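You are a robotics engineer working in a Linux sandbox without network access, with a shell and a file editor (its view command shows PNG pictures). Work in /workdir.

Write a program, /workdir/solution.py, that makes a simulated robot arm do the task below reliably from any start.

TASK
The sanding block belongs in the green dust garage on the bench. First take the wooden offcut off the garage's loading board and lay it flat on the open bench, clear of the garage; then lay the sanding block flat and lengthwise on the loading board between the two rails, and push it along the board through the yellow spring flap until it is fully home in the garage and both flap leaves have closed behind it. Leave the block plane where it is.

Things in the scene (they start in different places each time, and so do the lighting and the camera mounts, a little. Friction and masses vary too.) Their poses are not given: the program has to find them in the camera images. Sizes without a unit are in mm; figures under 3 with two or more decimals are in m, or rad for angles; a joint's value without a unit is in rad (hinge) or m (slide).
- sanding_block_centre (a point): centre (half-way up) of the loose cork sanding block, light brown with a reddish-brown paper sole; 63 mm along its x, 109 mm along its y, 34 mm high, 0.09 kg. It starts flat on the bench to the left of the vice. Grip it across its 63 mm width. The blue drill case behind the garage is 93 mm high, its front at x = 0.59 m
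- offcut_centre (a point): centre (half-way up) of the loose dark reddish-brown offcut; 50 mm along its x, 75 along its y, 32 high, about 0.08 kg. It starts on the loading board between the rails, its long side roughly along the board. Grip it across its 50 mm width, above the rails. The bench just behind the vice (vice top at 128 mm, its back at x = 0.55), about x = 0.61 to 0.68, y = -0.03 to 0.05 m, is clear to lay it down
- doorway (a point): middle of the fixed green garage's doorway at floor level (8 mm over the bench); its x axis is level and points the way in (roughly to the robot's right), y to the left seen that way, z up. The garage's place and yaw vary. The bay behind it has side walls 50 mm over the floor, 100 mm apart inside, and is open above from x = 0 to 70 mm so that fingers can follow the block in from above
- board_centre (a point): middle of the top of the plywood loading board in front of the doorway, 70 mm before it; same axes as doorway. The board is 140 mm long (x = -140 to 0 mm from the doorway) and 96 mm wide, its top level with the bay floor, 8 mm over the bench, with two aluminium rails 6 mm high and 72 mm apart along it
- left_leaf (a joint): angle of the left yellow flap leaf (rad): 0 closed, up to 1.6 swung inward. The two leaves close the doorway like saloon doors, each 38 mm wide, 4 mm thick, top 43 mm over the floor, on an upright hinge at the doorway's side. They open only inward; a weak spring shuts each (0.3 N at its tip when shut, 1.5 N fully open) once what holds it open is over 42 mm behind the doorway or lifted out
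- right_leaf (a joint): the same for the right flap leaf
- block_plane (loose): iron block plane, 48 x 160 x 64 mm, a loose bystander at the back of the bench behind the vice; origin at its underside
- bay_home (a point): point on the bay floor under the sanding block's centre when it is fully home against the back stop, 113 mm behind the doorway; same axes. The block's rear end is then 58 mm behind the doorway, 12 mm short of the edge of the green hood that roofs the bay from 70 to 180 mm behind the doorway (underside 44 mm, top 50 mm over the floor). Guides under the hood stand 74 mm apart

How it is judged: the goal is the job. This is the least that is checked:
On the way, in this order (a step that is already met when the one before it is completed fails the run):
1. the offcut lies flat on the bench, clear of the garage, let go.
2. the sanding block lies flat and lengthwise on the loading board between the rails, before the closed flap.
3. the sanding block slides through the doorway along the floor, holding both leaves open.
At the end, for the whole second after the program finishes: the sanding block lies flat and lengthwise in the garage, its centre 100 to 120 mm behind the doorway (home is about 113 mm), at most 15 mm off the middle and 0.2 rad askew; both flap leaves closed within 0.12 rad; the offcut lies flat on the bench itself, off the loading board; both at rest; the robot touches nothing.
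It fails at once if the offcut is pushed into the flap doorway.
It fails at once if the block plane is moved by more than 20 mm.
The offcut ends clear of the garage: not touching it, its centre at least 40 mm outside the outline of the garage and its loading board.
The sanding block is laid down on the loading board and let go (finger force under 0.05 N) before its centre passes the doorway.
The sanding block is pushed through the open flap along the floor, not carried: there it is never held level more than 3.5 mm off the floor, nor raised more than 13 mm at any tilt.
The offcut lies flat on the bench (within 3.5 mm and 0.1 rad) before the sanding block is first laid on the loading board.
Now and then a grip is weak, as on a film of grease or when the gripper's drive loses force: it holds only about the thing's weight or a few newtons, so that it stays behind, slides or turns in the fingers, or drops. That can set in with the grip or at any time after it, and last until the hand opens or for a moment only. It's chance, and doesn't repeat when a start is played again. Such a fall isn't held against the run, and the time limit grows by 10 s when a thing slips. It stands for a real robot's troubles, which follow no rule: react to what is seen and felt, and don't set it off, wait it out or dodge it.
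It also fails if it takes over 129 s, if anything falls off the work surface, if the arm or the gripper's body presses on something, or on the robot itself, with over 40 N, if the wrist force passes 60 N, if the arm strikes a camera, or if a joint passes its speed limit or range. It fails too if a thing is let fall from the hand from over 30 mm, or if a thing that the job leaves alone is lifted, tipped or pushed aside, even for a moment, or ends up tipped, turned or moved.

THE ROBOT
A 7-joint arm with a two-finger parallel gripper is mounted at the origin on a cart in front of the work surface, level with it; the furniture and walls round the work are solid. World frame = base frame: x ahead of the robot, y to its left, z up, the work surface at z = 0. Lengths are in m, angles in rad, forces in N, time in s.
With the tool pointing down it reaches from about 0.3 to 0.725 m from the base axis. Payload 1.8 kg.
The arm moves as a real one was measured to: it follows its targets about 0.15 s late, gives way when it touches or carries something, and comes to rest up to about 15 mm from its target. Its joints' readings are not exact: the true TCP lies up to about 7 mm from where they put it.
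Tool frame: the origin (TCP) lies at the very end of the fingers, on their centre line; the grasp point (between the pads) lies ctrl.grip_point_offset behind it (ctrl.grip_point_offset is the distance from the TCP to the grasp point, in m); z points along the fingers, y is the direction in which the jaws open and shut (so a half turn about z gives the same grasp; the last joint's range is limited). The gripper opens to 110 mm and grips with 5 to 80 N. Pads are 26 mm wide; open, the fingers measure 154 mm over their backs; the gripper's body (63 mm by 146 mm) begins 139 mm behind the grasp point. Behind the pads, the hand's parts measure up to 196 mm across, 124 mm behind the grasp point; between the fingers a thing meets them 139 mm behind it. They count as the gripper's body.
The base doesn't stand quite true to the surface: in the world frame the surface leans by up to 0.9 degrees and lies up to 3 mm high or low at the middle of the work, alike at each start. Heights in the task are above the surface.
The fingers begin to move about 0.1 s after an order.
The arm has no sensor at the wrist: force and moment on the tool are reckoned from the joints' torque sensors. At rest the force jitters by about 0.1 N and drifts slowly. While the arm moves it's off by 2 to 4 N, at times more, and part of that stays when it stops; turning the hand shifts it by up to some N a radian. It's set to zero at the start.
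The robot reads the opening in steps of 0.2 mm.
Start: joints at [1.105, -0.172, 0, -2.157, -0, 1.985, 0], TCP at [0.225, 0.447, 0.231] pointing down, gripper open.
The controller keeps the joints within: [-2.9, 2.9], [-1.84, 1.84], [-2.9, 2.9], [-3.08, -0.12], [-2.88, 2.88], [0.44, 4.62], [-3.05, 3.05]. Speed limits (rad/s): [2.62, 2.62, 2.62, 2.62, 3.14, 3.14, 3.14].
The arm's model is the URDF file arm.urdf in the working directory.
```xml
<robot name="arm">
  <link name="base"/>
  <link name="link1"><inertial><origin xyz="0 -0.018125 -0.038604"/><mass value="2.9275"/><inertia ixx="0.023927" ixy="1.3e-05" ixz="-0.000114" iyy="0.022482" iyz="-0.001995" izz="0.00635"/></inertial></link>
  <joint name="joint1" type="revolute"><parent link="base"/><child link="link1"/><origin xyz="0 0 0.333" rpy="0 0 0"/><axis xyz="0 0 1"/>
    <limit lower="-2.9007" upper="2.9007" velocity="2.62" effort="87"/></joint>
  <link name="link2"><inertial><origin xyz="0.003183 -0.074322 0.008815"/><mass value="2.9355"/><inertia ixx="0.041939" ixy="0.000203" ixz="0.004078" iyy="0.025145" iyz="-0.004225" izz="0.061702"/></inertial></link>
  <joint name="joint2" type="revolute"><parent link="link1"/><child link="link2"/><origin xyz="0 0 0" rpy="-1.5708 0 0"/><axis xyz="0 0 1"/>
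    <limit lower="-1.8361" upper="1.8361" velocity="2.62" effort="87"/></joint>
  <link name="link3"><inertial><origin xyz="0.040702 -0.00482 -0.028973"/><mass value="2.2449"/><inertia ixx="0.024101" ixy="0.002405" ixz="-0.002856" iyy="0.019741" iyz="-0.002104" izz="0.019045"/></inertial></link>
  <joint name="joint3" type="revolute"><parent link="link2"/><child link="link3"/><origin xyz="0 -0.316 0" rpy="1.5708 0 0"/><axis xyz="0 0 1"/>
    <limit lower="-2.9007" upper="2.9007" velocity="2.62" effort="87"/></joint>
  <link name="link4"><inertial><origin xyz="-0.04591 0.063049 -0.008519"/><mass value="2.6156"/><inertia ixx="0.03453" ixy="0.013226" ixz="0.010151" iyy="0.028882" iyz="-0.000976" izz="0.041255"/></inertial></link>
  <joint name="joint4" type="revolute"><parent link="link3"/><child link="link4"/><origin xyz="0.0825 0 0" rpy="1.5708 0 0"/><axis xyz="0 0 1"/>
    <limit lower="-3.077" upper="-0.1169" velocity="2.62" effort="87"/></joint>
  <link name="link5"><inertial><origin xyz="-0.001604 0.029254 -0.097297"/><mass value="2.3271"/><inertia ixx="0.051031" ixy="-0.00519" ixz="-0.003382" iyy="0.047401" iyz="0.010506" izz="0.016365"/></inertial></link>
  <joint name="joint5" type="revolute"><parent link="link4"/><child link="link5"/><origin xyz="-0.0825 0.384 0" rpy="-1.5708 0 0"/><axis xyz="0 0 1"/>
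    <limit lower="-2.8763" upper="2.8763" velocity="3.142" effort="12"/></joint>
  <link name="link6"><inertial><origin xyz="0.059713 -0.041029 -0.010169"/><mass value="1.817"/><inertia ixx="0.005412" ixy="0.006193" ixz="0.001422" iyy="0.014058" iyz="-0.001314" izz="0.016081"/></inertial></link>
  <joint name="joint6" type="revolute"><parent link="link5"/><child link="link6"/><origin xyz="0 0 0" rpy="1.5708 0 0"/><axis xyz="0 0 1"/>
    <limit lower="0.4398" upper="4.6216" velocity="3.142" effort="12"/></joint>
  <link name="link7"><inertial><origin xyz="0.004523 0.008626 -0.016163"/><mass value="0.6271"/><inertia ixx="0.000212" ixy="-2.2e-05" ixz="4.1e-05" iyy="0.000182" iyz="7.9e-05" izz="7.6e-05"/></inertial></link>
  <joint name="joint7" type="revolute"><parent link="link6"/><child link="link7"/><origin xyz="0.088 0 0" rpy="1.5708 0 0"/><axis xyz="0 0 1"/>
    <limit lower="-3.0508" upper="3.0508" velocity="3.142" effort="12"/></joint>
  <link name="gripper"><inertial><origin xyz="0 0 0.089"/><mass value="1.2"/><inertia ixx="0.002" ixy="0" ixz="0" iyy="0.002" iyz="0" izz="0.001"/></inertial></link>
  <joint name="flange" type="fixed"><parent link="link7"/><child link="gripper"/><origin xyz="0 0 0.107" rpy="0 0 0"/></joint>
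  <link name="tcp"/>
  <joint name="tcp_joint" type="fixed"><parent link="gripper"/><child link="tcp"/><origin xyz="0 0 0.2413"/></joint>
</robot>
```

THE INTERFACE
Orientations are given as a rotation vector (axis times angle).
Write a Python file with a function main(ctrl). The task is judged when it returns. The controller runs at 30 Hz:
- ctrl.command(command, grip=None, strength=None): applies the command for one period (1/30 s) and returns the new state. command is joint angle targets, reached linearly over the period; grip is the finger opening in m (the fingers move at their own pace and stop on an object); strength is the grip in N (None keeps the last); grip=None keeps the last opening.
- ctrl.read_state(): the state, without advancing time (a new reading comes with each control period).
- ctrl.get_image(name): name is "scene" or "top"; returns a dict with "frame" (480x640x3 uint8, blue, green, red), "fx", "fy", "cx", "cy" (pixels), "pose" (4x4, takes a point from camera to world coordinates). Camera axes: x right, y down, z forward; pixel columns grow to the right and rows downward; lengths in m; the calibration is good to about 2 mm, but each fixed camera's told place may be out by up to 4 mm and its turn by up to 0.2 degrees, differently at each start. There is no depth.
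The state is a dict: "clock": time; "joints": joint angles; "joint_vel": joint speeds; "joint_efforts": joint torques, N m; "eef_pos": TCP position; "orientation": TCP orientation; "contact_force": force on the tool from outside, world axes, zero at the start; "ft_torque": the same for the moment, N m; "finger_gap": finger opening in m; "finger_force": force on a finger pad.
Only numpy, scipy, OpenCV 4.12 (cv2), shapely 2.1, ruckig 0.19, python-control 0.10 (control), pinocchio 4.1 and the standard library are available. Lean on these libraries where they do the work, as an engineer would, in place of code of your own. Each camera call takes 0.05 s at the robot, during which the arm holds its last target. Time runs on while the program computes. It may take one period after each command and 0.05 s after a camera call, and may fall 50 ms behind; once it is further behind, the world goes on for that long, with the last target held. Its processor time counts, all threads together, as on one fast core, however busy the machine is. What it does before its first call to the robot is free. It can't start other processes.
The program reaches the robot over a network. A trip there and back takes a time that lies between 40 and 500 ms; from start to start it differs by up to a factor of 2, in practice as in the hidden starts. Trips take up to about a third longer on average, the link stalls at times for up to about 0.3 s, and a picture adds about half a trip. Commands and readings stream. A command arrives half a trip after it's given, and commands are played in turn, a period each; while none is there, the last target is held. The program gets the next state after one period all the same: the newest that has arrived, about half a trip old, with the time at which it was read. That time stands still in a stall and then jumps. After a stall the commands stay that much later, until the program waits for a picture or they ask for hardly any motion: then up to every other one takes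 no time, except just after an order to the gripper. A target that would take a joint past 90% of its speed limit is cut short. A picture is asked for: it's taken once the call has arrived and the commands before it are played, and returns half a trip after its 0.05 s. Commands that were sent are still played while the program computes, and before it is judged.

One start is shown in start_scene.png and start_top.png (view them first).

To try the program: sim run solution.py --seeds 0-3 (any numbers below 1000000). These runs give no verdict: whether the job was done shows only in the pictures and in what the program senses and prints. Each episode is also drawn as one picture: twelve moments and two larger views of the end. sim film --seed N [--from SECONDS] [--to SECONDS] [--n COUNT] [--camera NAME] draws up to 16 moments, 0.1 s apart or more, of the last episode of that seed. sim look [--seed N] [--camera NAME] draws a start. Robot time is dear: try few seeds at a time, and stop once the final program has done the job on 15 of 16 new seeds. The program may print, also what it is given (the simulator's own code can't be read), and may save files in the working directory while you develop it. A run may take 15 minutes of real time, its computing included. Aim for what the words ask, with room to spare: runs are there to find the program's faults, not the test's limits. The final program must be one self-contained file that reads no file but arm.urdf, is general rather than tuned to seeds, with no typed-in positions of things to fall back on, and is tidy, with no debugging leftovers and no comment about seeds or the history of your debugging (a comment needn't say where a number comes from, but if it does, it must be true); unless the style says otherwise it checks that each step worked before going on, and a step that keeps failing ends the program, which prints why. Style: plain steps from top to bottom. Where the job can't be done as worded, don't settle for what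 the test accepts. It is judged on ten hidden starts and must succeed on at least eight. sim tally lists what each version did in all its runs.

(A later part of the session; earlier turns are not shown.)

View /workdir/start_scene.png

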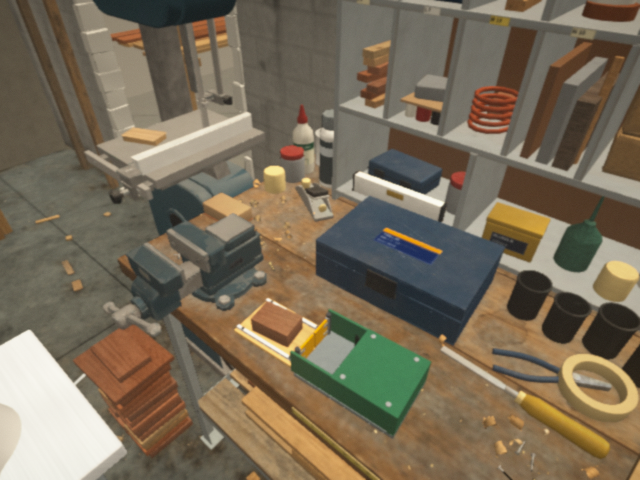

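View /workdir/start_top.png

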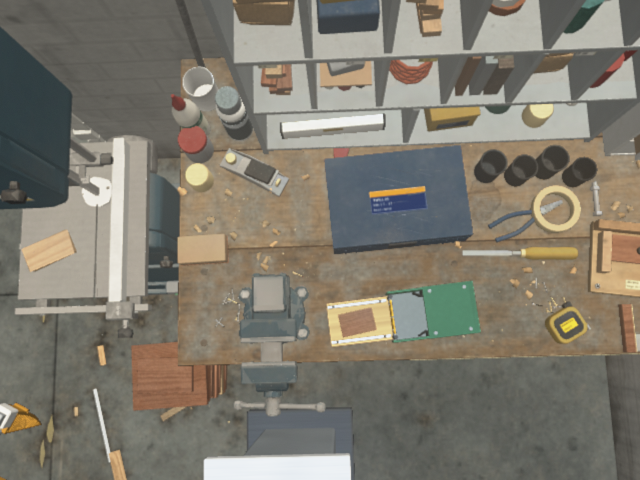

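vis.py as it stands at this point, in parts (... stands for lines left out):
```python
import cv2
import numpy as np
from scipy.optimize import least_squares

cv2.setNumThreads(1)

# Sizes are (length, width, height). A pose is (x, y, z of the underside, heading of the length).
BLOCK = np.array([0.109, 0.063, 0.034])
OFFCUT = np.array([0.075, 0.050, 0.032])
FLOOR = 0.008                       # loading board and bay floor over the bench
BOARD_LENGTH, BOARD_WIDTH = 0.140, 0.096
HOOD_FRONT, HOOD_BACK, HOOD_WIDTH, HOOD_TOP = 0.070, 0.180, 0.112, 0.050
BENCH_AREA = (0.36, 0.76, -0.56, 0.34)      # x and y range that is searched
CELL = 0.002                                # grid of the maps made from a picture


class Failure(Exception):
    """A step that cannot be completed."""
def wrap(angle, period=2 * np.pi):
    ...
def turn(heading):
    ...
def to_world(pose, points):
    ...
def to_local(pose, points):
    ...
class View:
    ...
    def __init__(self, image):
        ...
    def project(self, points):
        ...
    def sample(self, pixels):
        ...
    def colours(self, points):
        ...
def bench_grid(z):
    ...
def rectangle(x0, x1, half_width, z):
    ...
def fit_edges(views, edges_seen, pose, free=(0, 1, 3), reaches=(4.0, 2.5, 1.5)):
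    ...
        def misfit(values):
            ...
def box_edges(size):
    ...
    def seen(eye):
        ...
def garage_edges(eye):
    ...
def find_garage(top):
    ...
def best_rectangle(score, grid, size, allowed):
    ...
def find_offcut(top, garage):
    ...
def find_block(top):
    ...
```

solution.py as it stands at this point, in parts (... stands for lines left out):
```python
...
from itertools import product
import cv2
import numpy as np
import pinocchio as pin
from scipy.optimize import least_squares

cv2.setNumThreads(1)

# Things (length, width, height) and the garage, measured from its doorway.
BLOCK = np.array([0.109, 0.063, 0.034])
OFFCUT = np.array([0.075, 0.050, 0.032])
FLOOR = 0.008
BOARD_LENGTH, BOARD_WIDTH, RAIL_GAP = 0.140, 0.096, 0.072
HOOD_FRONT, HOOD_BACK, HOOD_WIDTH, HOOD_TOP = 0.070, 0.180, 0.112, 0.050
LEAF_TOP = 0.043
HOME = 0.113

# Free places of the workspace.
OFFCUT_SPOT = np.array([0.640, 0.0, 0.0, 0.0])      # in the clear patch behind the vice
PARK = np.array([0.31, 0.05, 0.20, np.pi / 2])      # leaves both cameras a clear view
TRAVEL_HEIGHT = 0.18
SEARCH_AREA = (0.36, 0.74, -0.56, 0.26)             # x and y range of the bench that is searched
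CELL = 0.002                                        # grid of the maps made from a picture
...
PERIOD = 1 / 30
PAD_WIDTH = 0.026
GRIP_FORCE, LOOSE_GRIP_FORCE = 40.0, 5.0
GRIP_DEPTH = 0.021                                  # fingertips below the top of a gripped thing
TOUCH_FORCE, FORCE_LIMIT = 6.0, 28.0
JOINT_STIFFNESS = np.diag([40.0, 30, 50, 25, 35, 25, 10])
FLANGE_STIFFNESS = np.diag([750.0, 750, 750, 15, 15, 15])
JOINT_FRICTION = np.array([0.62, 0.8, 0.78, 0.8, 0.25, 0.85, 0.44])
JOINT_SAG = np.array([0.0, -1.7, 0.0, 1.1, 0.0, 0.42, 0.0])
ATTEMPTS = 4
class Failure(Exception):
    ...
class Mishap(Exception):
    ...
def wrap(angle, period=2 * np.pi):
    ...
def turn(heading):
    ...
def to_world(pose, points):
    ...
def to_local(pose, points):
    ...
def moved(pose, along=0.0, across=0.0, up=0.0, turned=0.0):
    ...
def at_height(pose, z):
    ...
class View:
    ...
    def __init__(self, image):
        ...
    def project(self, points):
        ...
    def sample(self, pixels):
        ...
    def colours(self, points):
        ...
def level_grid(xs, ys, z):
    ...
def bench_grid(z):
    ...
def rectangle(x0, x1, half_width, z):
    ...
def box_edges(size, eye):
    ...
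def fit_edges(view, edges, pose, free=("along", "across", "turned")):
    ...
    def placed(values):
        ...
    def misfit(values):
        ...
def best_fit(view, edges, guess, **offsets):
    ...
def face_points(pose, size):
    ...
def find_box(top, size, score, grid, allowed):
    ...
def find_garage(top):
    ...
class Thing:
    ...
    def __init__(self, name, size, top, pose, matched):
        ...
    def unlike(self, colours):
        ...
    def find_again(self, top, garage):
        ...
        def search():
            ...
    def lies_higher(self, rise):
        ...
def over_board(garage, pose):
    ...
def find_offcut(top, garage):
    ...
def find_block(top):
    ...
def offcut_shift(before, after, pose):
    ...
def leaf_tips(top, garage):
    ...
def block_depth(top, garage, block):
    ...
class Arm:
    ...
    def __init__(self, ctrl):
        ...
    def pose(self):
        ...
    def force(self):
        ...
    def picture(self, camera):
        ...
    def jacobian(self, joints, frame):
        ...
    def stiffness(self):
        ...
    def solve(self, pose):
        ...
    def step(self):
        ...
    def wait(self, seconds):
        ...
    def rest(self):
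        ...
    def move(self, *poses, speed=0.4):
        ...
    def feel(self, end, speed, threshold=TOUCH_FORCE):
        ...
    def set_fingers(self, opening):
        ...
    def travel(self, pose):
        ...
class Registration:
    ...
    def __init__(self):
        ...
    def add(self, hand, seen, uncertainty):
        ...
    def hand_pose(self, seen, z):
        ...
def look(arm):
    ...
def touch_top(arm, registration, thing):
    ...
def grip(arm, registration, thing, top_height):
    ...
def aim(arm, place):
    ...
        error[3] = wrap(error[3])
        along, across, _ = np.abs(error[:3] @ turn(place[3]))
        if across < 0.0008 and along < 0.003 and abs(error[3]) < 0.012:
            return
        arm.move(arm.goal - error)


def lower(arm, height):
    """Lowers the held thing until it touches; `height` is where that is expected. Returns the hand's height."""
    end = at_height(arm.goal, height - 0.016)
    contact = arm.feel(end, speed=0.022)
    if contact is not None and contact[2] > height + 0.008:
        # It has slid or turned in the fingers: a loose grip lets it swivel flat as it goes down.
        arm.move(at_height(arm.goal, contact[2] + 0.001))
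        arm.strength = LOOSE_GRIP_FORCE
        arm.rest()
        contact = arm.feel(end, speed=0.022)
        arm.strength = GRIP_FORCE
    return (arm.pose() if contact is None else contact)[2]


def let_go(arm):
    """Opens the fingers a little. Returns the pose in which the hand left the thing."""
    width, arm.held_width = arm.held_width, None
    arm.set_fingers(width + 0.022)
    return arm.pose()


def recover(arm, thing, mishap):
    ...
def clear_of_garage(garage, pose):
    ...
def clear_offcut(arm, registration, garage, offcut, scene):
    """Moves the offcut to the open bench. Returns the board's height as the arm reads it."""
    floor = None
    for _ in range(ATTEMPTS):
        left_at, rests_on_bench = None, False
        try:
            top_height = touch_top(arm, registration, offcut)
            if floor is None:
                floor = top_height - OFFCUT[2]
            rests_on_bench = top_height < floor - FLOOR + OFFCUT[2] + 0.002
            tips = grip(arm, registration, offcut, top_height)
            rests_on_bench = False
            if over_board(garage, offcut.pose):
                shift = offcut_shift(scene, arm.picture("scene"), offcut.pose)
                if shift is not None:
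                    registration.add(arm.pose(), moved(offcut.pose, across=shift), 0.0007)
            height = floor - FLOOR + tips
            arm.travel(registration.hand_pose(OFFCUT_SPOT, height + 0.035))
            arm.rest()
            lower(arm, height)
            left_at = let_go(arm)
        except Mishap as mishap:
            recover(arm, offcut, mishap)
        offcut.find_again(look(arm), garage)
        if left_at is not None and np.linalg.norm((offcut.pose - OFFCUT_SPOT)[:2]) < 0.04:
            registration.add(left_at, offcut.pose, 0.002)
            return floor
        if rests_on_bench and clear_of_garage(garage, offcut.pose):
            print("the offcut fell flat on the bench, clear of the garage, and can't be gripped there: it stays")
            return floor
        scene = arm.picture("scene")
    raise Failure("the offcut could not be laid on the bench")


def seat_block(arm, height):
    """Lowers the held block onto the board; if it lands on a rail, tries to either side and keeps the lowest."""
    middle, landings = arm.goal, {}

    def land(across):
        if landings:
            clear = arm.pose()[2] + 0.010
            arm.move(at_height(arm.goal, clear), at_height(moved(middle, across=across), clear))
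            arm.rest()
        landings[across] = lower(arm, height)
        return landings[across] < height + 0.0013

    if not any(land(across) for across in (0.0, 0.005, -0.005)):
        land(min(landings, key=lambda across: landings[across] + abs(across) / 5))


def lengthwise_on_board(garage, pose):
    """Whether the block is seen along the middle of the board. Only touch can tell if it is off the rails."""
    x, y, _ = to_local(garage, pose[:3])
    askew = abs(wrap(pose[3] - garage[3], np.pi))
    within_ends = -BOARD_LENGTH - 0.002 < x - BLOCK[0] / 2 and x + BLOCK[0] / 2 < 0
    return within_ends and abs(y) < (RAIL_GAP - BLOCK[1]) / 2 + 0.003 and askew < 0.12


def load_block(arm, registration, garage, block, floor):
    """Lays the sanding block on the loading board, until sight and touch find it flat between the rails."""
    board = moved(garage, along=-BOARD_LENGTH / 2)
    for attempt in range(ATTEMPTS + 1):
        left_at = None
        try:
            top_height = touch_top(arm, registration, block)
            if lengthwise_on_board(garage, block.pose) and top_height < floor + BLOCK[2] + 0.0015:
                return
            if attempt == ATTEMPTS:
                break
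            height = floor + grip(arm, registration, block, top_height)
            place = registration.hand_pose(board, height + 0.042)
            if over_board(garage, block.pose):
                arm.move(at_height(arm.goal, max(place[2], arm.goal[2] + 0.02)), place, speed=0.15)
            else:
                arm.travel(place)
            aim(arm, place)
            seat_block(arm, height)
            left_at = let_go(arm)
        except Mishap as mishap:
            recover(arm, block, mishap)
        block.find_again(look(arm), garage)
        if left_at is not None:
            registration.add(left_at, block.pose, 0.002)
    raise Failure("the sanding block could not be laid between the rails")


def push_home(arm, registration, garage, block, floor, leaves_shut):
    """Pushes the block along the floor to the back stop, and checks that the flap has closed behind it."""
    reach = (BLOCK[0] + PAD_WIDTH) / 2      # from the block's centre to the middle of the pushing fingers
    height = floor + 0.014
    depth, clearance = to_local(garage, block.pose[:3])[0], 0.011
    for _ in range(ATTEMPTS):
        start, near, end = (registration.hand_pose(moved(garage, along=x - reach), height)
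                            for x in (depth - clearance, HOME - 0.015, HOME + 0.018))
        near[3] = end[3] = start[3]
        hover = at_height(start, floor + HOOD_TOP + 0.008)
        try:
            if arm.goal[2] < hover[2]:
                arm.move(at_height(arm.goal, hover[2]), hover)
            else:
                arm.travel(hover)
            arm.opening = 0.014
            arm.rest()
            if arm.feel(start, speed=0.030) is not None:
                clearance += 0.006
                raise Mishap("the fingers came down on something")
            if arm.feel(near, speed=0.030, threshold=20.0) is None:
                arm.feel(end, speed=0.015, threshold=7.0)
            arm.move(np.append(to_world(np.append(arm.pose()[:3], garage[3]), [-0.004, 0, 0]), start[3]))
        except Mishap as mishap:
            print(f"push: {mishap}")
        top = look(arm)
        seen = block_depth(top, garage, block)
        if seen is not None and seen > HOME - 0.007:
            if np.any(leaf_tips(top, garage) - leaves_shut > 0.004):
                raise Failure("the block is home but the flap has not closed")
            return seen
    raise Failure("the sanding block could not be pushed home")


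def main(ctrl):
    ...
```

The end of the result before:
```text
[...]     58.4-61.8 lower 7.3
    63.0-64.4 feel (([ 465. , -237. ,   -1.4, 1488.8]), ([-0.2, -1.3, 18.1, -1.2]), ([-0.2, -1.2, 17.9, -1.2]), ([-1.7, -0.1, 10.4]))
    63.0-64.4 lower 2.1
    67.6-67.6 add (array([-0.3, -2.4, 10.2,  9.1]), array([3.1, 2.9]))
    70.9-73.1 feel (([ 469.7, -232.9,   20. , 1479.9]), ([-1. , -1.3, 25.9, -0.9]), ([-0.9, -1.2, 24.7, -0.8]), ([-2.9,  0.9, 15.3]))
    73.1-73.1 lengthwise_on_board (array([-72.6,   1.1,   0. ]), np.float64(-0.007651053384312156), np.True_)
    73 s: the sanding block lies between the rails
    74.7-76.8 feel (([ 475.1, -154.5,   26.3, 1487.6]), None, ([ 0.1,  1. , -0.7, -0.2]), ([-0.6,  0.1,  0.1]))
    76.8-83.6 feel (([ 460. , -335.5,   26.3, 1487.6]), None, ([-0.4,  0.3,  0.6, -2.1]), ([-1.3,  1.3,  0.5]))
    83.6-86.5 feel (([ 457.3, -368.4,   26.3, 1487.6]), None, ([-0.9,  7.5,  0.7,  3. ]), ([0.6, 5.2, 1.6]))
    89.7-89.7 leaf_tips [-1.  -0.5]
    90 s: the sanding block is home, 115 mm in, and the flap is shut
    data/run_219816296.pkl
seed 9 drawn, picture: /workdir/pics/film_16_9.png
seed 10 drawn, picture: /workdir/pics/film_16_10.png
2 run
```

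```bash
cd /workdir; python3 - <<'E'
import pickle,numpy as np,glob
for f in sorted(glob.glob('data/run*')):
  L,P=pickle.load(open(f,'rb'));out=[];last=None
  for l in L:
    s=l[4];v=(round(s['finger_gap']*1e3,1),round(s['finger_force']))
    if s['finger_gap']>.044 and (v[1]>0 or (last and last[1]>0)) and (last is None or abs(v[1]-last[1])>2): out.append('%.1f:%s/%d'%(s['clock'],*v));last=v
  print(f[-13:],' '.join(out))
E
```

View /workdir/pics/film_14_8.png

```text
218274193.pkl 10.2:49.9/4 10.3:47.9/40 17.6:52.8/0 29.3:61.1/40 37.1:62.9/5 37.2:70.2/0
218556455.pkl 10.9:47.9/40 18.1:48.5/16 18.2:54.7/0 29.9:61.1/40 39.4:74.5/0
218562423.pkl 11.0:53.2/1 11.0:47.9/40 18.4:49.7/5 18.5:52.8/0 30.2:61.3/40 40.1:61.9/16 40.1:68.1/0
218563045.pkl 12.0:66.0/2 12.1:48.3/41 19.9:51.4/0 32.7:61.1/40 42.6:61.7/16 42.7:74.7/0
218564600.pkl 12.0:47.9/44 12.0:47.9/40 19.7:51.0/0 31.9:61.3/40 42.1:62.9/5 42.1:66.0/0
218851466.pkl 11.8:47.9/40 12.0:48.5/18 12.1:49.1/12 12.7:49.7/5 12.7:55.9/0 13.6:47.3/40 16.6:50.4/0 32.0:73.9/3 34.1:74.9/0 47.5:73.9/3 49.5:74.9/0 62.7:73.9/3 64.7:74.9/0
218873348.pkl 11.2:59.8/1 11.3:47.9/44 11.3:47.9/40 12.8:48.5/16 12.9:50.8/0 24.8:49.9/3 24.8:47.9/40 27.2:49.1/11 27.3:47.3/40 31.9:47.9/22 31.9:54.1/0 44.5:60.7/40 45.5:60.7/35 45.5:61.1/29 47.8:65.2/0
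219291216.pkl 11.7:49.9/4 11.8:47.9/40 20.2:52.8/0 32.5:61.3/40 34.1:61.1/27 34.1:61.3/23 34.8:64.2/0
219338101.pkl 12.4:49.9/2 12.5:47.9/40 15.7:51.0/0 30.6:70.8/5 30.7:73.7/8 31.7:73.7/11 32.6:73.7/8 32.7:73.9/5 34.1:74.9/1 46.6:55.9/13 46.6:65.0/6 47.7:73.7/11 48.6:73.7/8 48.7:73.9/5 50.2:74.9/1 62.8:49.1/12 62.8:66.3/5 63.0:73.5/8 63.9:73.7/11 64.7:73.7/8 64.9:73.9/5 66.2:74.9/1
219338534.pkl 11.1:47.9/40 18.9:51.0/0 30.8:61.3/42 31.0:60.9/32 31.1:61.5/21 39.1:60.9/40 40.0:61.5/22 40.0:67.7/0
219627052.pkl 11.7:47.9/40 11.9:48.9/12 11.9:49.7/4 12.5:51.4/0 13.4:47.3/40 13.7:48.1/22 13.7:49.3/10 13.9:49.5/7 14.3:54.1/0 15.2:47.3/40 23.7:61.1/0 36.0:60.7/40 36.1:61.3/22 36.2:62.9/5 36.3:63.0/2 37.6:60.7/40 40.0:65.8/0 52.5:62.9/4 52.5:60.5/40 59.8:62.9/5 62.6:60.7/40 62.7:65.6/0
219789633.pkl 12.5:47.9/44 12.6:47.9/40 16.1:48.9/13 16.1:49.3/9 16.1:47.1/40 21.6:54.1/0 34.5:60.7/43 34.5:60.5/40 50.8:62.3/9 50.8:69.8/0
219816296.pkl 11.0:47.9/44 11.0:47.9/40 12.0:47.7/30 13.9:53.0/0 28.6:73.9/3 29.0:73.9/6 30.6:74.9/3 30.7:74.9/0 41.0:60.9/42 50.5:63.0/4 52.3:61.1/42 55.3:62.7/4 56.9:62.9/7 57.3:61.1/42 60.3:62.9/4 61.6:64.2/7 62.0:61.7/43 62.0:61.5/40 64.8:70.6/2
```

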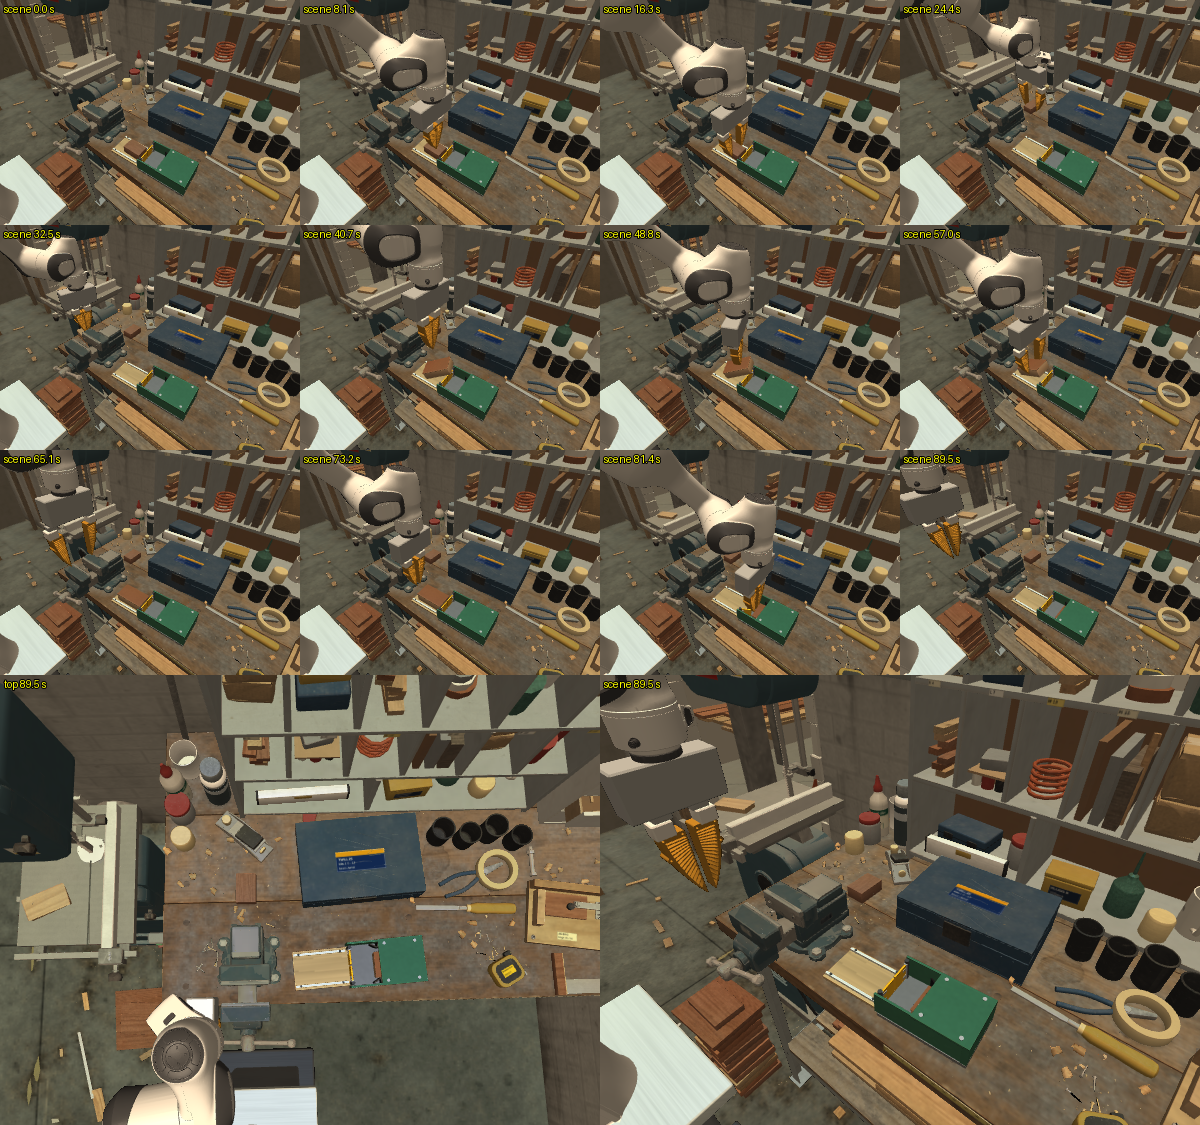

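```bash
cd /workdir; python3 - <<'E'
s=open('solution.py').read()
def rep(a,b):
    global s
    assert s.count(a)==1,a
    s=s.replace(a,b)
def between(a,b,new):
    global s
    i=s.index(a);j=s.index(b,i);s=s[:i]+new+s[j:]
rep('''def aim(''','''def lift(arm):
    """Lifts the gripped thing clear, and puts it back if the grip has gone weak."""
    gripped_at = arm.goal
    arm.move(moved(gripped_at, up=0.045))
    arm.rest()
    if arm.state["finger_force"] < GRIP_FORCE / 2:
        arm.feel(gripped_at, speed=0.030)
        let_go(arm)
        raise Mishap("the grip went weak, so it was put back")


def aim(''')
between("def lower(","def let_go(",'''def lower(arm, height):
    """Lowers the held thing until it rests. Returns how far above the expected hand height it first touched."""
    end = at_height(arm.goal, height - 0.016)
    contact = arm.feel(end, speed=0.022)
    early = (arm.pose() if contact is None else contact)[2] - height
    if early > 0.008:
        # It has slid or turned in the fingers: a loose grip lets it swivel flat as it goes down.
        arm.move(at_height(arm.goal, height + early + 0.001))
        arm.strength = LOOSE_GRIP_FORCE
        arm.rest()
        arm.feel(end, speed=0.022)
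        arm.strength = GRIP_FORCE
    return early


''')
between("def seat_block(","def lengthwise_on_board",'''def seat_block(arm, height):
    """Lowers the held block onto the board. If it stops at a rail's height, tries to either side."""
    middle = arm.goal
    early = lower(arm, height)
    if abs(early - RAIL_HEIGHT) < 0.002:
        clear = height + early + 0.010
        for across in (0.005, -0.005, 0.0):
            arm.move(at_height(arm.goal, clear), at_height(moved(middle, across=across), clear))
            arm.rest()
            if lower(arm, height) < early - RAIL_HEIGHT / 2:
                return


''')
rep("BOARD_WIDTH, RAIL_GAP = 0.140, 0.096, 0.072","BOARD_WIDTH = 0.140, 0.096\nRAIL_GAP, RAIL_HEIGHT = 0.072, 0.006")
rep("            height = floor - FLOOR + tips\n","            lift(arm)\n            height = floor - FLOOR + tips\n")
between("def load_block(","def push_home(",'''def load_block(arm, registration, garage, block, floor):
    """Lays the sanding block on the loading board, until sight and touch find it flat between the rails."""
    board, left_at = moved(garage, along=-BOARD_LENGTH / 2), None
    for attempt in range(ATTEMPTS + 1):
        try:
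            top_height = touch_top(arm, registration, block)
            if lengthwise_on_board(garage, block.pose) and top_height < floor + BLOCK[2] + RAIL_HEIGHT / 4:
                return
            if attempt == ATTEMPTS:
                break
            if left_at is not None:
                registration.add(left_at, block.pose, 0.001)
                left_at = None
            height = floor + grip(arm, registration, block, top_height)
            lift(arm)
            place = registration.hand_pose(board, height + 0.042)
            if over_board(garage, block.pose):
                arm.move(at_height(place, arm.goal[2]), place, speed=0.15)
            else:
                arm.travel(place)
            aim(arm, place)
            seat_block(arm, height)
            left_at = let_go(arm)
        except Mishap as mishap:
            recover(arm, block, mishap)
        block.find_again(look(arm), garage)
    raise Failure("the sanding block could not be laid between the rails")


''')
open('solution.py','w').write(s)
E
cat solution.py; awk 'length>120' solution.py
```

```text
"""Clears the offcut off the loading board, lays the sanding block there and pushes it into its garage.

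Units are m, rad, N and s. A pose is (x, y, z, heading). For a thing, z is its underside and the heading
runs along its length; for the hand, z is the fingertips and the jaws close across the heading.
"""
from itertools import product

import cv2
import numpy as np
import pinocchio as pin
from scipy.optimize import least_squares

cv2.setNumThreads(1)

# Things (length, width, height) and the garage, measured from its doorway.
BLOCK = np.array([0.109, 0.063, 0.034])
OFFCUT = np.array([0.075, 0.050, 0.032])
FLOOR = 0.008
BOARD_LENGTH, BOARD_WIDTH = 0.140, 0.096
RAIL_GAP, RAIL_HEIGHT = 0.072, 0.006
HOOD_FRONT, HOOD_BACK, HOOD_WIDTH, HOOD_TOP = 0.070, 0.180, 0.112, 0.050
LEAF_TOP = 0.043
HOME = 0.113

# Free places of the workspace.
OFFCUT_SPOT = np.array([0.640, 0.0, 0.0, 0.0])      # in the clear patch behind the vice
PARK = np.array([0.31, 0.05, 0.20, np.pi / 2])      # leaves both cameras a clear view
TRAVEL_HEIGHT = 0.18
SEARCH_AREA = (0.36, 0.74, -0.56, 0.26)             # x and y range of the bench that is searched
CELL = 0.002                                        # grid of the maps made from a picture

# Hand and arm.
PERIOD = 1 / 30
PAD_WIDTH = 0.026
GRIP_FORCE, LOOSE_GRIP_FORCE = 40.0, 5.0
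GRIP_DEPTH = 0.021                                  # fingertips below the top of a gripped thing
TOUCH_FORCE, FORCE_LIMIT = 6.0, 28.0
JOINT_STIFFNESS = np.diag([40.0, 30, 50, 25, 35, 25, 10])
FLANGE_STIFFNESS = np.diag([750.0, 750, 750, 15, 15, 15])
JOINT_FRICTION = np.array([0.62, 0.8, 0.78, 0.8, 0.25, 0.85, 0.44])
JOINT_SAG = np.array([0.0, -1.7, 0.0, 1.1, 0.0, 0.42, 0.0])
ATTEMPTS = 4


class Failure(Exception):
    """The job cannot be completed."""


class Mishap(Exception):
    """A step went wrong in a way that another attempt may put right."""


# ---------------------------------------------------------------- geometry

def wrap(angle, period=2 * np.pi):
    return (angle + period / 2) % period - period / 2


def turn(heading):
    c, s = np.cos(heading), np.sin(heading)
    return np.array([[c, -s, 0], [s, c, 0], [0, 0, 1]])


def to_world(pose, points):
    return np.asarray(points) @ turn(pose[3]).T + pose[:3]


def to_local(pose, points):
    return (np.asarray(points) - pose[:3]) @ turn(pose[3])


def moved(pose, along=0.0, across=0.0, up=0.0, turned=0.0):
    return np.append(to_world(pose, [along, across, up]), pose[3] + turned)


def at_height(pose, z):
    return np.array([pose[0], pose[1], z, pose[3]])


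# ---------------------------------------------------------------- vision

class View:
    """One calibrated picture."""

    def __init__(self, image):
        self.frame = image["frame"].astype(np.float32)
        self.focal = np.array([image["fx"], image["fy"]])
        self.centre = np.array([image["cx"], image["cy"]])
        self.rotation = np.array(image["pose"])[:3, :3]
        self.position = np.array(image["pose"])[:3, 3]

    def project(self, points):
        local = (points - self.position) @ self.rotation
        return local[..., :2] / local[..., 2:] * self.focal + self.centre

    def sample(self, pixels):
        return cv2.remap(self.frame, pixels.astype(np.float32), None, cv2.INTER_CUBIC,
                         borderMode=cv2.BORDER_REPLICATE)

    def colours(self, points):
        return self.sample(self.project(points))


def level_grid(xs, ys, z):
    x, y = np.meshgrid(xs, ys)
    return np.dstack([x, y, np.full_like(x, z)])


def bench_grid(z):
    return level_grid(np.arange(*SEARCH_AREA[:2], CELL), np.arange(*SEARCH_AREA[2:], CELL), z)


def rectangle(x0, x1, half_width, z):
    """Right, front, left and rear edge of a level rectangle."""
    corners = np.array([[x0, -half_width, z], [x1, -half_width, z], [x1, half_width, z], [x0, half_width, z]])
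    return [(corners[i], corners[(i + 1) % 4]) for i in range(4)]


def box_edges(size, eye):
    """The edges of a box that a camera at `eye` (in the box's frame) sees well."""
    length, width, height = size
    edges = rectangle(-length / 2, length / 2, width / 2, height)
    for (a, b), outward in zip(rectangle(-length / 2, length / 2, width / 2, 0), ([0, -1], [1, 0], [0, 1], [-1, 0])):
        if (eye - a)[:2] @ outward > 0.25 * eye[2]:
            edges += [(a, b), (a, a + [0, 0, height]), (b, b + [0, 0, height])]
    return edges


def fit_edges(view, edges, pose, free=("along", "across", "turned")):
    """Moves a model in the ways that are free until its edges lie on the picture's.

    Returns the pose and the share of the model's edges that found a match."""
    points, tangents = [], []
    for a, b in edges:
        length = np.linalg.norm(b - a)
        for s in np.arange(0.005, length - 0.004, 0.002):
            points.append(a + (b - a) * s / length)
            tangents.append((b - a) / length)
    points, tangents = np.array(points), np.array(tangents)

    def placed(values):
        return moved(pose, **dict(zip(free, values)))

    def misfit(values):
        return np.sum((view.project(to_world(placed(values), points)) - found) * normal, axis=1)[valid]

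    values = np.zeros(len(free))
    for reach in (3.5, 2.5, 1.5):
        pixels = view.project(to_world(placed(values), points))
        tangent = view.project(to_world(placed(values), points + 1e-3 * tangents)) - pixels
        tangent /= np.linalg.norm(tangent, axis=1, keepdims=True)
        normal = tangent[:, ::-1] * [1, -1]
        steps = np.arange(-reach - 1, reach + 1.01, 0.25)
        across = pixels[:, None] + steps[:, None] * normal[:, None]
        profile = sum(view.sample(across + k * tangent[:, None]) for k in (-1, 0, 1)) / 3
        contrast, offsets = np.linalg.norm(profile[:, 6:] - profile[:, :-6], axis=2), steps[3:-3]
        likeliest = offsets[np.argmax(contrast * np.exp(-0.5 * (offsets / reach) ** 2), axis=1)]
        contrast *= np.abs(offsets - likeliest[:, None]) < 1.1
        peak = offsets[np.argmax(contrast, axis=1)]
        found = pixels + peak[:, None] * normal
        valid = (contrast.max(axis=1) > 6) & (np.abs(peak) <= reach)
        if valid.sum() < 20:
            return pose, 0.0
        values = least_squares(misfit, values, loss="cauchy", f_scale=0.6, x_scale="jac", max_nfev=12).x
    return placed(values), np.sum(np.abs(misfit(values)) < 0.8) / len(points)


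def best_fit(view, edges, guess, **offsets):
    """The best of the fits that start from a guess moved by the offsets. Only the ways named there are free."""
    starts = (moved(guess, **dict(zip(offsets, values))) for values in product(*offsets.values()))
    return max((fit_edges(view, edges, start, tuple(offsets)) for start in starts), key=lambda fit: fit[1])


def face_points(pose, size):
    """Points spread over the top of a box."""
    return to_world(pose, level_grid(np.linspace(-0.45, 0.45, 16) * size[0],
                                     np.linspace(-0.42, 0.42, 10) * size[1], size[2]))


def find_box(top, size, score, grid, allowed):
    """Fits a box where a rectangle of its size stands out most against its rim on a map of scores."""
    margin = 40
    rows, cols = np.nonzero(allowed)
    window = np.s_[max(rows.min() - margin, 0):rows.max() + margin, max(cols.min() - margin, 0):cols.max() + margin]
    score, grid, allowed = score[window].astype(np.float32), grid[window], allowed[window]
    x, y = np.meshgrid(*[np.arange(-margin, margin + 1) * CELL] * 2)
    best, guess = -np.inf, None
    for heading in np.arange(0, np.pi, np.pi / 36):
        c, s = np.cos(heading), np.sin(heading)
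        outside = np.maximum(np.abs(c * x + s * y) - size[0] / 2, np.abs(c * y - s * x) - size[1] / 2)
        inside, rim = outside < 0, (outside > 0) & (outside < 0.010)
        response = cv2.filter2D(score, -1, (inside / inside.sum() - rim / rim.sum()).astype(np.float32))
        response[~allowed] = -np.inf
        cell = np.unravel_index(np.argmax(response), response.shape)
        if response[cell] > best:
            best, guess = response[cell], np.append(grid[cell] - [0, 0, size[2]], heading)
    return best_fit(top, box_edges(size, to_local(guess, top.position)), guess,
                    along=[0], across=[0], turned=[-0.04, 0, 0.04])


def find_garage(top):
    """Pose of the doorway: the green hood gives a first guess, the edges of hood and board refine it."""
    grid = bench_grid(FLOOR + HOOD_TOP)
    blue, green, red = cv2.split(top.colours(grid))
    mask = ((green > 1.2 * red) & (green > 1.08 * blue) & (green > 50)).astype(np.uint8)
    mask = cv2.morphologyEx(mask, cv2.MORPH_OPEN, np.ones((7, 7), np.uint8))
    count, labels, stats, _ = cv2.connectedComponentsWithStats(mask)
    if count < 2:
        raise Failure("the garage is not in the picture")
    hood = grid[labels == 1 + np.argmax(stats[1:, cv2.CC_STAT_AREA])][:, :2]
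    centre, _, degrees = cv2.minAreaRect(hood.astype(np.float32))
    guesses = [moved(np.array([*centre, FLOOR, wrap(heading)]), along=-(HOOD_FRONT + HOOD_BACK) / 2)
               for heading in np.radians(degrees) + np.arange(4) * np.pi / 2]
    rails = level_grid(np.linspace(-0.13, -0.01, 20), [-0.04, 0.04], 0.0)
    guess = max(guesses, key=lambda pose: top.colours(to_world(pose, rails)).mean())
    right, _, left, rear = rectangle(-BOARD_LENGTH, 0, BOARD_WIDTH / 2, 0)
    edges = [right, left, rear] + rectangle(HOOD_FRONT, HOOD_BACK, HOOD_WIDTH / 2, HOOD_TOP)
    garage, matched = fit_edges(top, edges, guess)
    if matched < 0.5:
        raise Failure("the garage's outline does not fit the picture")
    return garage


class Thing:
    """A loose box: its size, its colour from above and where it was last seen."""

    def __init__(self, name, size, top, pose, matched):
        if matched < 0.4:
            raise Failure(f"the {name} is not to be seen lying flat")
        self.name, self.size, self.last_view, self.pose = name, size, top, pose
        self.colour = np.median(top.colours(face_points(pose, size)), axis=(0, 1))
        self.may_be_raised = False

    def unlike(self, colours):
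        """How far colours are from the thing's own, allowing for a little more or less light."""
        gain = np.clip(colours @ self.colour / (self.colour @ self.colour), 0.92, 1.08)
        return np.linalg.norm(colours - gain[..., None] * self.colour, axis=-1)

    def find_again(self, top, garage):
        """Looks for the thing's colour where the picture has changed, and where it lay before."""
        grid = bench_grid(self.size[2])
        colours = top.colours(grid)
        change = np.linalg.norm(colours - self.last_view.colours(grid), axis=2)
        old_place = np.all(np.abs(to_local(self.pose, grid)[..., :2]) < self.size[:2] / 2 + 0.008, axis=2)

        def search():
            score = ((change > 6) | old_place) * np.exp(-0.5 * (self.unlike(colours) / 10) ** 2)
            density = cv2.blur(score, (21, 21))
            found, _ = find_box(top, self.size, score, grid, density >= 0.6 * density.max())
            return found if np.mean(self.unlike(top.colours(face_points(found, self.size))) < 24) > 0.8 else None

        pose = search()
        arrived = cv2.erode(((change > 15) & ~old_place).astype(np.uint8), np.ones((11, 11), np.uint8)) > 0
        if pose is None and arrived.any():
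            print(f"the {self.name} shows another face: it has tumbled")
            self.colour = np.median(colours[arrived], axis=0)
            pose = search()
        if pose is None:
            raise Failure(f"the {self.name} is no longer to be seen lying flat")
        elsewhere = np.linalg.norm((pose - self.pose)[:2]) > 0.02
        self.may_be_raised = (self.may_be_raised or elsewhere) and not over_board(garage, pose)
        self.pose, self.last_view = pose, top
        if over_board(garage, pose):
            self.lies_higher(FLOOR)

    def lies_higher(self, rise):
        """Moves the pose up along the top camera's line of sight."""
        sight = self.last_view.position - to_world(self.pose, [0, 0, self.size[2]])
        self.pose = self.pose + np.append(sight * rise / sight[2], 0)


def over_board(garage, pose):
    x, y, _ = to_local(garage, pose[:3])
    return -BOARD_LENGTH < x < 0 and abs(y) < BOARD_WIDTH / 2


def find_offcut(top, garage):
    """The dark rectangle on the pale loading board."""
    grid = bench_grid(FLOOR + OFFCUT[2])
    local = to_local(garage, grid)
    allowed = (np.abs(local[..., 0] + BOARD_LENGTH / 2) < 0.045) & (np.abs(local[..., 1]) < 0.02)
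    return Thing("offcut", OFFCUT, top, *find_box(top, OFFCUT, -top.colours(grid)[..., 1], grid, allowed))


def find_block(top):
    """The light brown rectangle on the bench left of the vice."""
    grid = bench_grid(BLOCK[2])
    blue, green, red = cv2.split(top.colours(grid))
    brown = (red > 1.15 * blue) & (red > 1.05 * green)
    bench = np.median(red[brown])
    score = np.where(brown, np.clip(red, bench, 1.6 * bench), bench)
    allowed = (grid[..., 1] > 0.08) & (grid[..., 0] < 0.70)
    return Thing("sanding block", BLOCK, top, *find_box(top, BLOCK, score, grid, allowed))


def offcut_shift(before, after, pose):
    """How far the closing jaws shifted the offcut sideways, from two side views of the end they leave in sight."""
    eye = to_local(pose, before.position)
    edges, shifts, end = box_edges(OFFCUT, eye), np.linspace(-0.012, 0.012, 9), np.sign(eye[0])
    pose, matched = best_fit(before, edges, pose, along=shifts[::2], across=shifts[::2])
    edges = [[np.array([end * max(end * x, 0.008), y, z]) for x, y, z in edge]
             for edge in edges if max(end * corner[0] for corner in edge) > 0]
    first, matched_before = best_fit(before, edges, pose, across=[0])
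    last, matched_after = best_fit(after, edges, first, across=shifts)
    return to_local(first, last[:3])[1] if matched > 0.5 and matched_after > 0.6 * matched_before else None


def leaf_tips(top, garage):
    """How far behind the doorway the yellow of each leaf is seen, near its tip."""
    xs = np.arange(-0.008, 0.040, 0.0005)
    tips = []
    for side in (-1, 1):
        strip = top.colours(to_world(garage, level_grid(xs, side * np.linspace(0.006, 0.014, 5), LEAF_TOP)))
        blue, green, red = strip.mean(axis=0).T
        tips.append(xs[np.argmax((green - blue) / (red + 20))])
    return np.array(tips)


def block_depth(top, garage, block):
    """How far behind the doorway the block's centre is, from its rear end in the open bay; None if it's not there."""
    xs = np.arange(0.010, HOOD_FRONT - 0.002, 0.0005)
    strip = top.colours(to_world(garage, level_grid(xs, np.linspace(-0.015, 0.015, 9), BLOCK[2]))).mean(axis=0)
    cork = np.linalg.norm(strip - block.colour, axis=1) < 0.14 * np.linalg.norm(block.colour)
    if cork.sum() < 4:
        return None
    rise = np.gradient(strip[:, 2]) * (np.abs(xs - xs[np.argmax(cork)]) < 0.005)
    return xs[np.argmax(rise)] + BLOCK[0] / 2


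# ---------------------------------------------------------------- arm

class Arm:
< truncated lines 333-386 >
...RIOD)):
            self.step()

    def rest(self):
        """Waits until the readings show the arm standing still after the last command."""
        self.wait(self.delay)
        still = 0
        for _ in range(45):
            clock = self.state["clock"]
            self.step()
            if self.state["clock"] > clock:
                still = still + 1 if np.abs(self.state["joint_vel"]).max() < 0.008 else 0
            if still >= 2:
                return

    def move(self, *poses, speed=0.4):
        """Goes through poses on straight lines with rounded corners; backs off if it bumps into something."""
        start, overlap = self.goal, 0.3
        legs = np.diff([start, *poses], axis=0)
        spans = np.maximum(np.linalg.norm(legs[:, :3], axis=1) / speed, np.abs(legs[:, 3]) / 1.6)
        durations = np.maximum(1.5 * spans + 0.35, 0.5)
        begins = np.cumsum(durations - overlap) - (durations - overlap)
        path = [start]
        for t in np.arange(PERIOD, begins[-1] + durations[-1] + PERIOD, PERIOD):
            u = np.clip((t - begins) / durations, 0, 1)
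            self.goal = start + (u ** 3 * (10 - 15 * u + 6 * u ** 2)) @ legs
            path.append(self.goal)
            self.step()
            if np.linalg.norm(self.force()) > FORCE_LIMIT and t > 2 * self.delay:
                for self.goal in path[:-30:-1]:
                    self.step()
                raise Mishap("the hand bumped into something")

    def feel(self, end, speed, threshold=TOUCH_FORCE):
        """Goes slowly towards a pose until something resists. Returns the pose there, or None if nothing did."""
        start, unloaded = self.goal, self.force()
        distance = np.linalg.norm((end - start)[:3])
        way = (end - start)[:3] / distance
        travel = np.linspace(0, 1, int(distance / speed / PERIOD) + 2)
        for share in np.append(travel, np.ones(round((self.delay + 0.3) / PERIOD))):
            self.goal = start + share * (end - start)
            self.step()
            if (unloaded - self.force()) @ way > threshold:
                contact = self.pose()
                overrun = max((self.goal - contact)[:3] @ way - 0.002, 0)
                self.move(self.goal - np.append(overrun * way, 0))
                return contact
        return None

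    def set_fingers(self, opening):
        """Opens or closes the fingers and waits until they have moved and stand still."""
        self.opening, first_gap = opening, self.state["finger_gap"]
        self.wait(self.delay + 0.2)
        for _ in range(15):
            before = self.state
            self.wait(0.13)
            gap = self.state["finger_gap"]
            still = self.state["clock"] > before["clock"] + 0.08 and abs(gap - before["finger_gap"]) < 5e-4
            if still and (abs(gap - first_gap) > 0.003 or abs(gap - opening) < 0.003):
                return

    def travel(self, pose):
        """Rises, crosses over everything on the bench and comes down to a pose."""
        poses = [at_height(end, TRAVEL_HEIGHT) for end in (self.goal, pose) if end[2] < TRAVEL_HEIGHT]
        self.move(*poses, pose)


class Registration:
    """The level offset between places as the top camera sees them and as the arm's joints give them.

    A gripped thing is centred between the jaws, so each sight of one measures the offset across them."""

    def __init__(self):
        self.rows, self.values = list(np.eye(2) / 0.006), [0.0, 0.0]

    def add(self, hand, seen, uncertainty):
        across, offset = turn(hand[3])[:2, 1], (hand - seen)[:2]
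        if abs(across @ offset) < 0.018:
            self.rows.append(across / uncertainty)
            self.values.append(across @ offset / uncertainty)

    def hand_pose(self, seen, z):
        """Hand pose over a seen pose, with the one of the two equal headings that suits the last joint."""
        x, y = seen[:2] + np.linalg.lstsq(np.array(self.rows), np.array(self.values), rcond=None)[0]
        easy = np.arctan2(y, x) + 1.2
        return np.array([x, y, z, easy + wrap(seen[3] - easy, np.pi)])


# ---------------------------------------------------------------- steps

def look(arm):
    """Takes the arm out of the way and a picture from above."""
    arm.travel(PARK)
    arm.wait(0.1)
    return arm.picture("top")


def touch_top(arm, registration, thing):
    """Feels with closed fingers for the height of a thing's top, in the arm's own reading."""
    expected = thing.pose[2] + thing.size[2]
    arm.opening = 0.0
    arm.travel(registration.hand_pose(thing.pose, TRAVEL_HEIGHT if thing.may_be_raised else expected + 0.025))
    arm.rest()
    contact = arm.feel(at_height(arm.goal, expected - 0.022), speed=0.030 if thing.may_be_raised else 0.022)
    if contact is None:
        raise Mishap("it is not where it was seen")
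    if contact[2] > expected + 0.02:
        thing.lies_higher(contact[2] - expected)
    return contact[2]


def grip(arm, registration, thing, top_height):
    """Grips a thing across its width. Returns the height of the fingertips over its underside."""
    width = thing.size[1]
    arm.move(at_height(arm.goal, top_height + 0.010))
    arm.opening = width + (0.024 if thing.may_be_raised else 0.042)
    arm.move(registration.hand_pose(thing.pose, top_height + 0.010))
    arm.rest()
    if arm.feel(at_height(arm.goal, top_height - GRIP_DEPTH), speed=0.030) is not None:
        if arm.pose()[2] > top_height - GRIP_DEPTH / 2:
            raise Mishap("a finger came down on something")
    for _ in range(3):
        arm.set_fingers(0.0)
        if abs(arm.state["finger_gap"] - width) > 0.008:
            raise Mishap("the fingers did not close on its sides")
        if arm.state["finger_force"] > GRIP_FORCE / 2:
            arm.held_width = width
            return arm.pose()[2] - (top_height - thing.size[2])
        print(f"weak grip on the {thing.name}: gripping again")
        arm.set_fingers(width + 0.02)
    raise Mishap("the grip stays weak")


def lift(arm):
    """Lifts the gripped thing clear, and puts it back if the grip has gone weak."""
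    gripped_at = arm.goal
    arm.move(moved(gripped_at, up=0.045))
    arm.rest()
    if arm.state["finger_force"] < GRIP_FORCE / 2:
        arm.feel(gripped_at, speed=0.030)
        let_go(arm)
        raise Mishap("the grip went weak, so it was put back")


def aim(arm, place):
    """Creeps down in stages towards a place, each time correcting the level error that friction leaves."""
    arm.rest()
    for _ in range(3):
        if arm.feel(moved(arm.goal, up=-0.009), speed=0.022) is not None:
            return
        error = (arm.pose() - place) * [1, 1, 0, 1]
        error[3] = wrap(error[3])
        along, across, _ = np.abs(error[:3] @ turn(place[3]))
        if across < 0.0008 and along < 0.003 and abs(error[3]) < 0.012:
            return
        arm.move(arm.goal - error)


def lower(arm, height):
    """Lowers the held thing until it rests. Returns how far above the expected hand height it first touched."""
    end = at_height(arm.goal, height - 0.016)
    contact = arm.feel(end, speed=0.022)
    early = (arm.pose() if contact is None else contact)[2] - height
    if early > 0.008:
        # It has slid or turned in the fingers: a loose grip lets it swivel flat as it goes down.
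        arm.move(at_height(arm.goal, height + early + 0.001))
        arm.strength = LOOSE_GRIP_FORCE
        arm.rest()
        arm.feel(end, speed=0.022)
        arm.strength = GRIP_FORCE
    return early


def let_go(arm):
    """Opens the fingers a little. Returns the pose in which the hand left the thing."""
    width, arm.held_width = arm.held_width, None
    arm.set_fingers(width + 0.022)
    return arm.pose()


def recover(arm, thing, mishap):
    """After a mishap: sets down whatever is still held, and opens the hand."""
    print(f"{arm.state['clock']:.0f} s: {thing.name}: {mishap}")
    arm.strength = GRIP_FORCE
    if arm.held_width:
        arm.held_width = None
        arm.rest()
        arm.feel(at_height(arm.goal, 0.0), speed=0.030)
    arm.set_fingers(thing.size[1] + 0.025)


def clear_of_garage(garage, pose):
    """Whether the offcut would be well away from the garage, its board and the hand working there."""
    x, y, _ = to_local(garage, pose[:3])
    return np.hypot(max(-BOARD_LENGTH - 0.035 - x, x - HOOD_BACK, 0), max(abs(y) - HOOD_WIDTH / 2, 0)) > 0.05


def clear_offcut(arm, registration, garage, offcut, scene):
    """Moves the offcut to the open bench. Returns the board's height as the arm reads it."""
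    floor = None
    for _ in range(ATTEMPTS):
        left_at, rests_on_bench = None, False
        try:
            top_height = touch_top(arm, registration, offcut)
            if floor is None:
                floor = top_height - OFFCUT[2]
            rests_on_bench = top_height < floor - FLOOR + OFFCUT[2] + 0.002
            tips = grip(arm, registration, offcut, top_height)
            rests_on_bench = False
            if over_board(garage, offcut.pose):
                shift = offcut_shift(scene, arm.picture("scene"), offcut.pose)
                if shift is not None:
                    registration.add(arm.pose(), moved(offcut.pose, across=shift), 0.0007)
            lift(arm)
            height = floor - FLOOR + tips
            arm.travel(registration.hand_pose(OFFCUT_SPOT, height + 0.035))
            arm.rest()
            lower(arm, height)
            left_at = let_go(arm)
        except Mishap as mishap:
            recover(arm, offcut, mishap)
        offcut.find_again(look(arm), garage)
        if left_at is not None and np.linalg.norm((offcut.pose - OFFCUT_SPOT)[:2]) < 0.04:
            registration.add(left_at, offcut.pose, 0.002)
            return floor
        if rests_on_bench and clear_of_garage(garage, offcut.pose):
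            print("the offcut fell flat on the bench, clear of the garage, and can't be gripped there: it stays")
            return floor
        scene = arm.picture("scene")
    raise Failure("the offcut could not be laid on the bench")


def seat_block(arm, height):
    """Lowers the held block onto the board. If it stops at a rail's height, tries to either side."""
    middle = arm.goal
    early = lower(arm, height)
    if abs(early - RAIL_HEIGHT) < 0.002:
        clear = height + early + 0.010
        for across in (0.005, -0.005, 0.0):
            arm.move(at_height(arm.goal, clear), at_height(moved(middle, across=across), clear))
            arm.rest()
            if lower(arm, height) < early - RAIL_HEIGHT / 2:
                return


def lengthwise_on_board(garage, pose):
    """Whether the block is seen along the middle of the board. Only touch can tell if it is off the rails."""
    x, y, _ = to_local(garage, pose[:3])
    askew = abs(wrap(pose[3] - garage[3], np.pi))
    within_ends = -BOARD_LENGTH - 0.002 < x - BLOCK[0] / 2 and x + BLOCK[0] / 2 < 0
    return within_ends and abs(y) < (RAIL_GAP - BLOCK[1]) / 2 + 0.003 and askew < 0.12


def load_block(arm, registration, garage, block, floor):
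    """Lays the sanding block on the loading board, until sight and touch find it flat between the rails."""
    board, left_at = moved(garage, along=-BOARD_LENGTH / 2), None
    for attempt in range(ATTEMPTS + 1):
        try:
            top_height = touch_top(arm, registration, block)
            if lengthwise_on_board(garage, block.pose) and top_height < floor + BLOCK[2] + RAIL_HEIGHT / 4:
                return
            if attempt == ATTEMPTS:
                break
            if left_at is not None:
                registration.add(left_at, block.pose, 0.001)
                left_at = None
            height = floor + grip(arm, registration, block, top_height)
            lift(arm)
            place = registration.hand_pose(board, height + 0.042)
            if over_board(garage, block.pose):
                arm.move(at_height(place, arm.goal[2]), place, speed=0.15)
            else:
                arm.travel(place)
            aim(arm, place)
            seat_block(arm, height)
            left_at = let_go(arm)
        except Mishap as mishap:
            recover(arm, block, mishap)
        block.find_again(look(arm), garage)
    raise Failure("the sanding block could not be laid between the rails")


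def push_home(arm, registration, garage, block, floor, leaves_shut):
    """Pushes the block along the floor to the back stop, and checks that the flap has closed behind it."""
    reach = (BLOCK[0] + PAD_WIDTH) / 2      # from the block's centre to the middle of the pushing fingers
    height = floor + 0.014
    depth, clearance = to_local(garage, block.pose[:3])[0], 0.011
    for _ in range(ATTEMPTS):
        start, near, end = (registration.hand_pose(moved(garage, along=x - reach), height)
                            for x in (depth - clearance, HOME - 0.015, HOME + 0.018))
        near[3] = end[3] = start[3]
        hover = at_height(start, floor + HOOD_TOP + 0.008)
        try:
            if arm.goal[2] < hover[2]:
                arm.move(at_height(arm.goal, hover[2]), hover)
            else:
                arm.travel(hover)
            arm.opening = 0.014
            arm.rest()
            if arm.feel(start, speed=0.030) is not None:
                clearance += 0.006
                raise Mishap("the fingers came down on something")
            if arm.feel(near, speed=0.030, threshold=20.0) is None:
                arm.feel(end, speed=0.015, threshold=7.0)
            arm.move(np.append(to_world(np.append(arm.pose()[:3], garage[3]), [-0.004, 0, 0]), start[3]))
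        except Mishap as mishap:
            print(f"push: {mishap}")
        top = look(arm)
        seen = block_depth(top, garage, block)
        if seen is not None and seen > HOME - 0.007:
            if np.any(leaf_tips(top, garage) - leaves_shut > 0.004):
                raise Failure("the block is home but the flap has not closed")
            return seen
    raise Failure("the sanding block could not be pushed home")


def main(ctrl):
    arm, registration = Arm(ctrl), Registration()
    try:
        began = ctrl.read_state()["clock"]
        top, scene = arm.picture("top"), arm.picture("scene")
        arm.delay = np.clip((ctrl.read_state()["clock"] - began) / 2, 0.2, 0.8)
        garage = find_garage(top)
        offcut, block = find_offcut(top, garage), find_block(top)
        leaves_shut = leaf_tips(top, garage)

        floor = clear_offcut(arm, registration, garage, offcut, scene)
        block.last_view = offcut.last_view
        print(f"{arm.state['clock']:.0f} s: the offcut lies on the bench")

        load_block(arm, registration, garage, block, floor)
        print(f"{arm.state['clock']:.0f} s: the sanding block lies between the rails")

        depth = push_home(arm, registration, garage, block, floor, leaves_shut)
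        print(f"{arm.state['clock']:.0f} s: the sanding block is home, {1000 * depth:.0f} mm in, and the flap is shut")
    except (Failure, Mishap) as reason:
        print(f"stopped: {reason}")
```

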